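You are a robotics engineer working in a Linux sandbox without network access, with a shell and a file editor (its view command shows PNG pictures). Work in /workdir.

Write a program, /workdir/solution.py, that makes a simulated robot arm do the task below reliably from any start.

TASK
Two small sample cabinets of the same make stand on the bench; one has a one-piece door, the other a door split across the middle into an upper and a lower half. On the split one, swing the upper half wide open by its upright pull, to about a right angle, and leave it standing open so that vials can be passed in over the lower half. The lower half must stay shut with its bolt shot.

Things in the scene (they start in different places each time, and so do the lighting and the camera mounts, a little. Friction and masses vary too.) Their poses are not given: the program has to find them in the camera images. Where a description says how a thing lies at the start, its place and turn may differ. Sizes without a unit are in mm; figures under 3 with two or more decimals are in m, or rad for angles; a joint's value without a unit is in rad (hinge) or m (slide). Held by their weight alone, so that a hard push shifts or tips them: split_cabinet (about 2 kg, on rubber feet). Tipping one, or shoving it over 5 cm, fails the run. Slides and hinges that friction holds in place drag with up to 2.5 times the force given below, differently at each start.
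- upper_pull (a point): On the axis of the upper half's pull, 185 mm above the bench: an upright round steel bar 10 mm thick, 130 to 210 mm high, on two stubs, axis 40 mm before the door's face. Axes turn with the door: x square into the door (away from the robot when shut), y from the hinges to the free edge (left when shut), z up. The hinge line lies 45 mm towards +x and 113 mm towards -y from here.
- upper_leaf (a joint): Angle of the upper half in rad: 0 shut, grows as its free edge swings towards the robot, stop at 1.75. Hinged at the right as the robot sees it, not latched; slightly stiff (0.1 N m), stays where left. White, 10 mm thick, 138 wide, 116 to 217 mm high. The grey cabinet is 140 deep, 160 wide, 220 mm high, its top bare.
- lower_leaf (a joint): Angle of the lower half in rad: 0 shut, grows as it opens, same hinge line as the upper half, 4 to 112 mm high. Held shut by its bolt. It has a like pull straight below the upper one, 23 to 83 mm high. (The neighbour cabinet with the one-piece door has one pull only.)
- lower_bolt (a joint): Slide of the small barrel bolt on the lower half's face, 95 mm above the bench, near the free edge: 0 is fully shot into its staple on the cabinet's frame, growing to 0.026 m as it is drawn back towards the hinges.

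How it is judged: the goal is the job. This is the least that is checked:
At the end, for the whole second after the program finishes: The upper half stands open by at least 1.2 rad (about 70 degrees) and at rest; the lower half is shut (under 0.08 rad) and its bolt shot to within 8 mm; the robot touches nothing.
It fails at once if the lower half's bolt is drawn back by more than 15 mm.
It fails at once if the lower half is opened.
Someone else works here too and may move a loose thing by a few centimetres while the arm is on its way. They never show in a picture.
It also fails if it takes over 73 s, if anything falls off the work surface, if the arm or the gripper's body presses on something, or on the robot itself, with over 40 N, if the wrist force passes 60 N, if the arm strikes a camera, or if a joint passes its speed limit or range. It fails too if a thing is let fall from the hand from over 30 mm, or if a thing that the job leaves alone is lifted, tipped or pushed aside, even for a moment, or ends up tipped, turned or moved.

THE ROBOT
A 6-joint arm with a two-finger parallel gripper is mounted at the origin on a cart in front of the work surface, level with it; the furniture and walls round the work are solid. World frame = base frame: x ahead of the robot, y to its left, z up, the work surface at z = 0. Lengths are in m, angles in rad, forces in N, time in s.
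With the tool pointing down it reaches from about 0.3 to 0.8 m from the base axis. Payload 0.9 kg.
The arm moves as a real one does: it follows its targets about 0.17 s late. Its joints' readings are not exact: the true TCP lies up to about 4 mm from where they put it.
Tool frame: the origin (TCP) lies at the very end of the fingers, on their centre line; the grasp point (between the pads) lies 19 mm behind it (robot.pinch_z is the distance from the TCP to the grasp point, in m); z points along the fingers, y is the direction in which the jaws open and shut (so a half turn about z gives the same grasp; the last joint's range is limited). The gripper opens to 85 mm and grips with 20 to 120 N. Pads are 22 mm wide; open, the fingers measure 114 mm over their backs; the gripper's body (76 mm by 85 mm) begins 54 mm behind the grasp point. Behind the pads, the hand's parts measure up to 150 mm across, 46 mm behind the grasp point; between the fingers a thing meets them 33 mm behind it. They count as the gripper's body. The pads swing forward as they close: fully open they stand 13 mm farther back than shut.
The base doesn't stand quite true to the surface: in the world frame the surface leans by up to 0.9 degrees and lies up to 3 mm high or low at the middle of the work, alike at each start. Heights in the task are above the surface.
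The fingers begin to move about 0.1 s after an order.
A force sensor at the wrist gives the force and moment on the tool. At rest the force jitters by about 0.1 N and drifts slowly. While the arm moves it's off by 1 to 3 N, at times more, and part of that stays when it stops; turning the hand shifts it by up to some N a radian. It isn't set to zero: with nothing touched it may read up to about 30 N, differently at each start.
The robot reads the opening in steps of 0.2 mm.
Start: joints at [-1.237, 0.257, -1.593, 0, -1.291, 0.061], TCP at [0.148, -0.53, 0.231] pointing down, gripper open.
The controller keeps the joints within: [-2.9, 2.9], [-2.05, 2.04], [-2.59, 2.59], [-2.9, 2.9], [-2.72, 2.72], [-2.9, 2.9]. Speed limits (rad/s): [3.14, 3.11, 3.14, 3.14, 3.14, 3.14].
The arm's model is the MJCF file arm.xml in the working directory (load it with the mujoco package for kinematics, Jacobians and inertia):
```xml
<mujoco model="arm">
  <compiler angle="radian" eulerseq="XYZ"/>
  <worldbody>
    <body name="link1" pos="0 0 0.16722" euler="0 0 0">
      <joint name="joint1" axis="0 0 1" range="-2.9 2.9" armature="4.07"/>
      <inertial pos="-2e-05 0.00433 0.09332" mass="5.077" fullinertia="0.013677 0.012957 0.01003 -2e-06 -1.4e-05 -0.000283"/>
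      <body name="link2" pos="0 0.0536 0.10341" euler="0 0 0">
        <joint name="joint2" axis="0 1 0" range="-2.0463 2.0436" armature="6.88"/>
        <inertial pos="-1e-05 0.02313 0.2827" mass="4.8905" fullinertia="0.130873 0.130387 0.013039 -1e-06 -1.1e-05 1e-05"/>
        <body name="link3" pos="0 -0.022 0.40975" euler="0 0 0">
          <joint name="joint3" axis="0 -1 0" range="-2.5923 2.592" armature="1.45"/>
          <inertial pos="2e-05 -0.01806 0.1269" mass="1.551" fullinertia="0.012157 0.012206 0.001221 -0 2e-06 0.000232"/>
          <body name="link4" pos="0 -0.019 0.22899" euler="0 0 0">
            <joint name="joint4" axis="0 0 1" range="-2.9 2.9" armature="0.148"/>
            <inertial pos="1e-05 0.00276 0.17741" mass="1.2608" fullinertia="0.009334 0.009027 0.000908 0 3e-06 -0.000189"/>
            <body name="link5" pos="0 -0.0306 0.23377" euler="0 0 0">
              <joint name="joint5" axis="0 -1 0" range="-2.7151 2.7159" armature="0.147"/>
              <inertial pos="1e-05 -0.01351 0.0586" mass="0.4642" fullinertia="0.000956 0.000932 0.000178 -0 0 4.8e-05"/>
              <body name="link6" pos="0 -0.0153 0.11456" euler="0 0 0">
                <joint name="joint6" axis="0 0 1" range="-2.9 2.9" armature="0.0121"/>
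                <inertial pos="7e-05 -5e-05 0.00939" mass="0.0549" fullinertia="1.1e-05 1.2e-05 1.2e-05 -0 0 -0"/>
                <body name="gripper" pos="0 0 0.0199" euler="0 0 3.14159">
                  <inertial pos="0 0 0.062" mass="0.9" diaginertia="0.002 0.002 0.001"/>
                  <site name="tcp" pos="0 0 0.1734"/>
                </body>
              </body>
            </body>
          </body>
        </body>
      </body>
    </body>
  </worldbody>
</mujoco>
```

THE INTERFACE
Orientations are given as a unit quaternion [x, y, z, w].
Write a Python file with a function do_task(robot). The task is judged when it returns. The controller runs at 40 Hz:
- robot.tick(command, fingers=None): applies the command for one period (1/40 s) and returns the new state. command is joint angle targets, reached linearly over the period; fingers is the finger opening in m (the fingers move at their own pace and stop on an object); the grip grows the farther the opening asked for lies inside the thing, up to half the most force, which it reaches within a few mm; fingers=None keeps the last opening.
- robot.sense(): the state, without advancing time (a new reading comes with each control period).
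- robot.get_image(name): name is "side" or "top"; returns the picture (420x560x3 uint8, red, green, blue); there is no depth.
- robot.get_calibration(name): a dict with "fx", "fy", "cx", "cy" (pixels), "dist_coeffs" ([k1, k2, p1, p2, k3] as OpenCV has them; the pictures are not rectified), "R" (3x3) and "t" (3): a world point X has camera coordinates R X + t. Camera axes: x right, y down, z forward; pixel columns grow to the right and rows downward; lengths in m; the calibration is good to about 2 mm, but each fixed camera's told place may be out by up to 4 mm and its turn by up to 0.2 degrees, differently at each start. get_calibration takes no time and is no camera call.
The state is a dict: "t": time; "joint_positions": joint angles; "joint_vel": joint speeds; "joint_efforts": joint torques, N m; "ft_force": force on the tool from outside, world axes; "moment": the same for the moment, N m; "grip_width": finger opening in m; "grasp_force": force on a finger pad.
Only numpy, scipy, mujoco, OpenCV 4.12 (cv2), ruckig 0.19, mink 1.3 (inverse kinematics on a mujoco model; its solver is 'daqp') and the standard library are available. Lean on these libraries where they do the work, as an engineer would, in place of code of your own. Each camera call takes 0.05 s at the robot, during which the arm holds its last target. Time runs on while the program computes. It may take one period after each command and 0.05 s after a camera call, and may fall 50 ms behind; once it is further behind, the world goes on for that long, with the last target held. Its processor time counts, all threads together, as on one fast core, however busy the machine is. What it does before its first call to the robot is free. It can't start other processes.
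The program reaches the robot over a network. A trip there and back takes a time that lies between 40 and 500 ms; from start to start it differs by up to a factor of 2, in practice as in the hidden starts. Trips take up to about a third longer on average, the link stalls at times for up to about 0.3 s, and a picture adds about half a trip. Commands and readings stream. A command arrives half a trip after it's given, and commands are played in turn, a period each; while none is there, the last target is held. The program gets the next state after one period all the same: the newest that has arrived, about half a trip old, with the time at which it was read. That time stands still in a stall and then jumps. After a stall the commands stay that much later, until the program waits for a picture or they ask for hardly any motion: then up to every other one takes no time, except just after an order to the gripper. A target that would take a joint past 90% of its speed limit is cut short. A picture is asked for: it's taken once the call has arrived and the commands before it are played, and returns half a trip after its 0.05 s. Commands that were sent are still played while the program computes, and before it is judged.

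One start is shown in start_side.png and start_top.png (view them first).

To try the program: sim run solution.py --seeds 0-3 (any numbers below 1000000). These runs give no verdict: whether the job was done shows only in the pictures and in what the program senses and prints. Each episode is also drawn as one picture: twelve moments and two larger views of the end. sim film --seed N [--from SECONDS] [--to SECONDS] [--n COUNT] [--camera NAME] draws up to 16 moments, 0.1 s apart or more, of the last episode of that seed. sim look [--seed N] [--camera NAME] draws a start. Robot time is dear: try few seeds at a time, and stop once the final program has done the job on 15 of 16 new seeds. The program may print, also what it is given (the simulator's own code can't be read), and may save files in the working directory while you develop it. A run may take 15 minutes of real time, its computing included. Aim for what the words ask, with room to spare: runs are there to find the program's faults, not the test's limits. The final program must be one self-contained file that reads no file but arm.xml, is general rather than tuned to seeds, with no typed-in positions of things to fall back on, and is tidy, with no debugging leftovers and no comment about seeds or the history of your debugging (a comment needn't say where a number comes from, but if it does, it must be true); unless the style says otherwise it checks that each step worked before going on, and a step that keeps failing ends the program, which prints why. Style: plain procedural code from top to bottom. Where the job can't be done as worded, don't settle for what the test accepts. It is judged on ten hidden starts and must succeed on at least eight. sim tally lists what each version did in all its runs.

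View /workdir/start_side.png

View /workdir/start_top.png

```bash
cd /workdir; ls -la; sim --help; cat arm.xml | head -5; nproc; python -V
```

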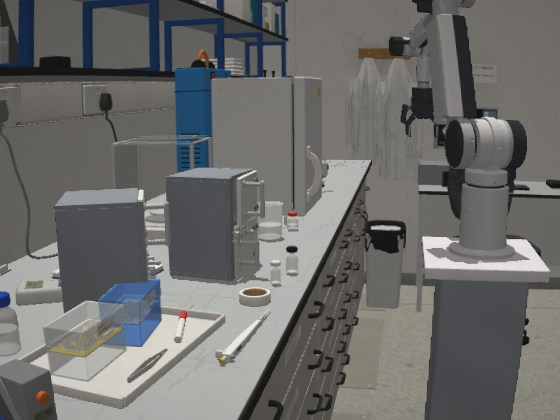

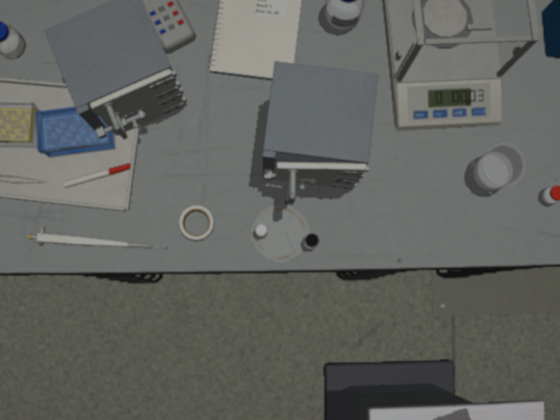

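```text
total 524
drwxr-xr-x  3 agent agent   4096 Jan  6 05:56 .
drwxr-xr-x 23 root  root    4096 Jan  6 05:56 ..
-rw-r--r--  1 agent agent   2078 Jan  1  1970 arm.xml
drwxr-xr-x  2 agent agent   4096 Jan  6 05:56 pics
-rw-r--r--  1 agent agent 280574 Jan  1  1970 start_side.png
-rw-r--r--  1 agent agent 235812 Jan  1  1970 start_top.png
usage: sim [-h] {run,look,film,tally} ...

positional arguments:
  {run,look,film,tally}

options:
  -h, --help            show this help message and exit
<mujoco model="arm">
  <compiler angle="radian" eulerseq="XYZ"/>
  <worldbody>
    <body name="link1" pos="0 0 0.16722" euler="0 0 0">
      <joint name="joint1" axis="0 0 1" range="-2.9 2.9" armature="4.07"/>
4
Python 3.13.15
```

```bash
cd /workdir; for c in run look film tally; do sim $c --help; done; ls pics; sim look --seed 1; ls pics; pip list 2>/dev/null
```

```text
usage: sim run [-h] [--seeds SEEDS] [--film] program

positional arguments:
  program

options:
  -h, --help     show this help message and exit
  --seeds SEEDS
  --film
usage: sim look [-h] [--seed SEED] [--camera CAMERA]

options:
  -h, --help       show this help message and exit
  --seed SEED
  --camera CAMERA
usage: sim film [-h] [--seed SEED] [--from START] [--to STOP] [--n N]
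                [--camera CAMERA]

options:
  -h, --help       show this help message and exit
  --seed SEED
  --from START
  --to STOP
  --n N
  --camera CAMERA
usage: sim tally [-h] [program]

positional arguments:
  program

options:
  -h, --help  show this help message and exit
picture: /workdir/pics/look_1.png
look_1.png
```

View /workdir/pics/look_1.png

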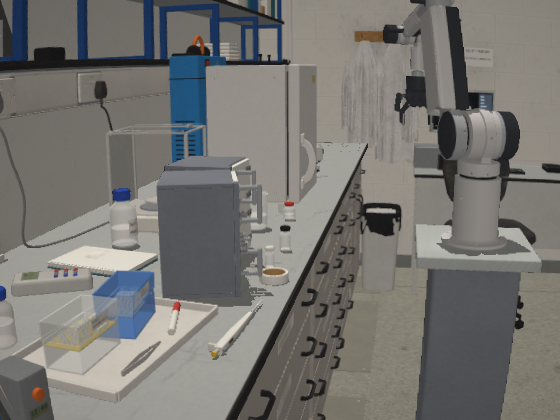

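```bash
cd /workdir; mkdir -p dev data; cat > dev/capture.py <<'E'
import numpy as np, pickle, os, glob
def do_task(robot):
    d={}
    for n in ("top","side"):
        d[n]=[robot.get_image(n) for _ in range(2)]; d["cal_"+n]=robot.get_calibration(n)
    d["s"]=robot.sense()
    print(d["s"], robot.pinch_z, d["cal_top"], d["cal_side"], os.getcwd())
    k=len(glob.glob("/workdir/data/cap_*.pkl"))
    pickle.dump(d,open("/workdir/data/cap_%d_%d.pkl"%(k,abs(int(d["cal_top"]["t"][0]*1e6))),"wb"))
    print("saved",k)
E
time sim run dev/capture.py --seeds 0-3; ls data pics
```

```text
seed 0: ran (4.51 s)
  peaks (forces smoothed over 0.04 s; joint_speed as a share of its limit): {'wrist_N': 0.07, 'joint_speed': 0.0}
  printed:
    {'t': 2.9667, 'joint_positions': array([-1.23738132e+00,  2.57643136e-01, -1.59331793e+00,  3.96043421e-05,
           -1.29105943e+00,  6.06086574e-02]), 'joint_vel': array([0.00053444, 0.00342015, 0.00240316, 0.00168485, 0.0001796 ,
           0.00115808]), 'joint_efforts': array([-2.10149128e-02, -2.91249745e+01,  1.72030390e+01, -5.51519440e-01,
            9.89956975e-03,  2.62967648e-03]), 'ft_force': array([  5.88137101,  11.27597374, -18.88545412]), 'moment': array([ 0.37867528, -0.01661885,  0.10872709]), 'grasp_force': 0.0, 'grip_width': 0.085455} 0.0187 {'fx': 818.4782926946679, 'fy': 818.4782926946679, 'cx': 277.093052315491, 'cy': 208.26733513278762, 'dist_coeffs': array([-0.23457715,  0.        ,  0.        ,  0.        ,  0.        ]), 'R': array([[ 0.00408381, -0.99998712, -0.00301449],
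           [-0.99459248, -0.00374891, -0.10378701],
           [ 0.10377437,  0.00342203, -0.99459498]]), 't': array([0.33796336, 0.50011364, 1.39274693])} {'fx': 639.7289662566691, 'fy': 639.7289662566691, 'cx': 268.5415652992649, 'cy': 215.06177779946697, 'dist_coeffs': array([-0.29570355,  0.        ,  0.        ,  0.        ,  0.        ]), 'R': array([[-0.97512836, -0.22114302, -0.01484734],
           [-0.03215342,  0.20742366, -0.97772265],
           [ 0.21929623, -0.95292769, -0.2093752 ]]), 't': array([0.52943403, 0.07931949, 1.55752991])} /workdir
    saved 3
seed 1: ran (4.51 s)
  peaks (forces smoothed over 0.04 s; joint_speed as a share of its limit): {'wrist_N': 0.07, 'joint_speed': 0.0}
  printed:
    {'t': 2.9833, 'joint_positions': array([-1.23734005e+00,  2.57667022e-01, -1.59335479e+00,  3.80096816e-05,
           -1.29109081e+00,  6.06364369e-02]), 'joint_vel': array([ 0.00296438, -0.0008595 ,  0.00103909, -0.0055811 ,  0.00063247,
            0.00102835]), 'joint_efforts': array([-1.52660034e-02, -2.91306253e+01,  1.72108211e+01, -5.73519629e-01,
            4.00707342e-03, -4.50381940e-03]), 'ft_force': array([  1.64699449, -10.61831561,  -4.86454688]), 'moment': array([ 0.02799815, -0.01555782,  0.04360788]), 'grasp_force': 0.0, 'grip_width': 0.085455} 0.0187 {'fx': 818.4782926946679, 'fy': 818.4782926946679, 'cx': 277.093052315491, 'cy': 208.26733513278762, 'dist_coeffs': array([-0.23457715,  0.        ,  0.        ,  0.        ,  0.        ]), 'R': array([[-0.01932692, -0.99981224,  0.00139578],
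           [-0.99668135,  0.01915595, -0.07911598],
           [ 0.07907439, -0.00292022, -0.99686444]]), 't': array([0.32840964, 0.45991511, 1.40365967])} {'fx': 639.7289662566691, 'fy': 639.7289662566691, 'cx': 268.5415652992649, 'cy': 215.06177779946697, 'dist_coeffs': array([-0.29570355,  0.        ,  0.        ,  0.        ,  0.        ]), 'R': array([[-0.97872973, -0.20499483, -0.00807696],
           [-0.03991278,  0.22888266, -0.97263544],
           [ 0.20123391, -0.95162485, -0.23219617]]), 't': array([0.52011398, 0.066459  , 1.5746932 ])} /workdir
    saved 1
seed 2: ran (3.34 s)
  peaks (forces smoothed over 0.04 s; joint_speed as a share of its limit): {'wrist_N': 0.07, 'joint_speed': 0.0}
  printed:
    {'t': 1.9, 'joint_positions': array([-1.23737307e+00,  2.57610673e-01, -1.59335168e+00,  7.02291722e-05,
           -1.29107751e+00,  6.06150881e-02]), 'joint_vel': array([ 0.00058825,  0.00174595,  0.00184399,  0.00227321,  0.00406595,
           -0.0022091 ]), 'joint_efforts': array([-3.32508706e-02, -2.91291350e+01,  1.72064612e+01, -5.67361792e-01,
            3.96838643e-04,  3.36647893e-03]), 'ft_force': array([ -0.32697999,  -4.08819968, -16.13849537]), 'moment': array([ 0.07805377, -0.25556139,  0.0568865 ]), 'grasp_force': 0.0, 'grip_width': 0.085455} 0.0187 {'fx': 818.4782926946679, 'fy': 818.4782926946679, 'cx': 277.093052315491, 'cy': 208.26733513278762, 'dist_coeffs': array([-0.23457715,  0.        ,  0.        ,  0.        ,  0.        ]), 'R': array([[-0.02902268, -0.9995263 , -0.01024022],
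           [-0.99460949,  0.02989712, -0.09928806],
           [ 0.09954718,  0.00730342, -0.99500604]]), 't': array([0.34157398, 0.47214827, 1.41852215])} {'fx': 639.7289662566691, 'fy': 639.7289662566691, 'cx': 268.5415652992649, 'cy': 215.06177779946697, 'dist_coeffs': array([-0.29570355,  0.        ,  0.        ,  0.        ,  0.        ]), 'R': array([[-0.97470858, -0.22229014, -0.02302753],
           [-0.02718938,  0.22023086, -0.97506877],
           [ 0.22181955, -0.9497818 , -0.22070484]]), 't': array([0.55621368, 0.07512093, 1.55464258])} /workdir
    saved 2
seed 3: ran (3.12 s)
  peaks (forces smoothed over 0.04 s; joint_speed as a share of its limit): {'wrist_N': 0.07, 'joint_speed': 0.0}
  printed:
    {'t': 1.6917, 'joint_positions': array([-1.23741608e+00,  2.57695322e-01, -1.59337076e+00,  6.93946214e-05,
           -1.29110508e+00,  6.05930506e-02]), 'joint_vel': array([ 0.00031256,  0.00014048, -0.00195267,  0.00089776,  0.00019308,
           -0.00119999]), 'joint_efforts': array([-2.35466970e-02, -2.91293032e+01,  1.71921142e+01, -5.64574168e-01,
           -8.15495016e-03,  5.45754870e-03]), 'ft_force': array([5.33915549, 0.06538579, 0.45232174]), 'moment': array([-0.00530781, -0.06090953,  0.03877029]), 'grasp_force': 0.0, 'grip_width': 0.085455} 0.0187 {'fx': 818.4782926946679, 'fy': 818.4782926946679, 'cx': 277.093052315491, 'cy': 208.26733513278762, 'dist_coeffs': array([-0.23457715,  0.        ,  0.        ,  0.        ,  0.        ]), 'R': array([[-0.01256698, -0.99987323, -0.00977684],
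           [-0.99615286,  0.01336707, -0.08660713],
           [ 0.08672684,  0.00865084, -0.99619457]]), 't': array([0.33506081, 0.47438853, 1.41815967])} {'fx': 639.7289662566691, 'fy': 639.7289662566691, 'cx': 268.5415652992649, 'cy': 215.06177779946697, 'dist_coeffs': array([-0.29570355,  0.        ,  0.        ,  0.        ,  0.        ]), 'R': array([[-0.96963071, -0.24299334,  0.02775832],
           [-0.08162081,  0.21451093, -0.97330525],
           [ 0.23055223, -0.94601232, -0.22782969]]), 't': array([0.54376414, 0.08962509, 1.55117531])} /workdir
    saved 0
4 run
data:
cap_0_335060.pkl
cap_1_328409.pkl
cap_2_341573.pkl
cap_3_337963.pkl

pics:
look_1.png

real	0m16.507s
user	0m0.031s
sys	0m0.011s
```

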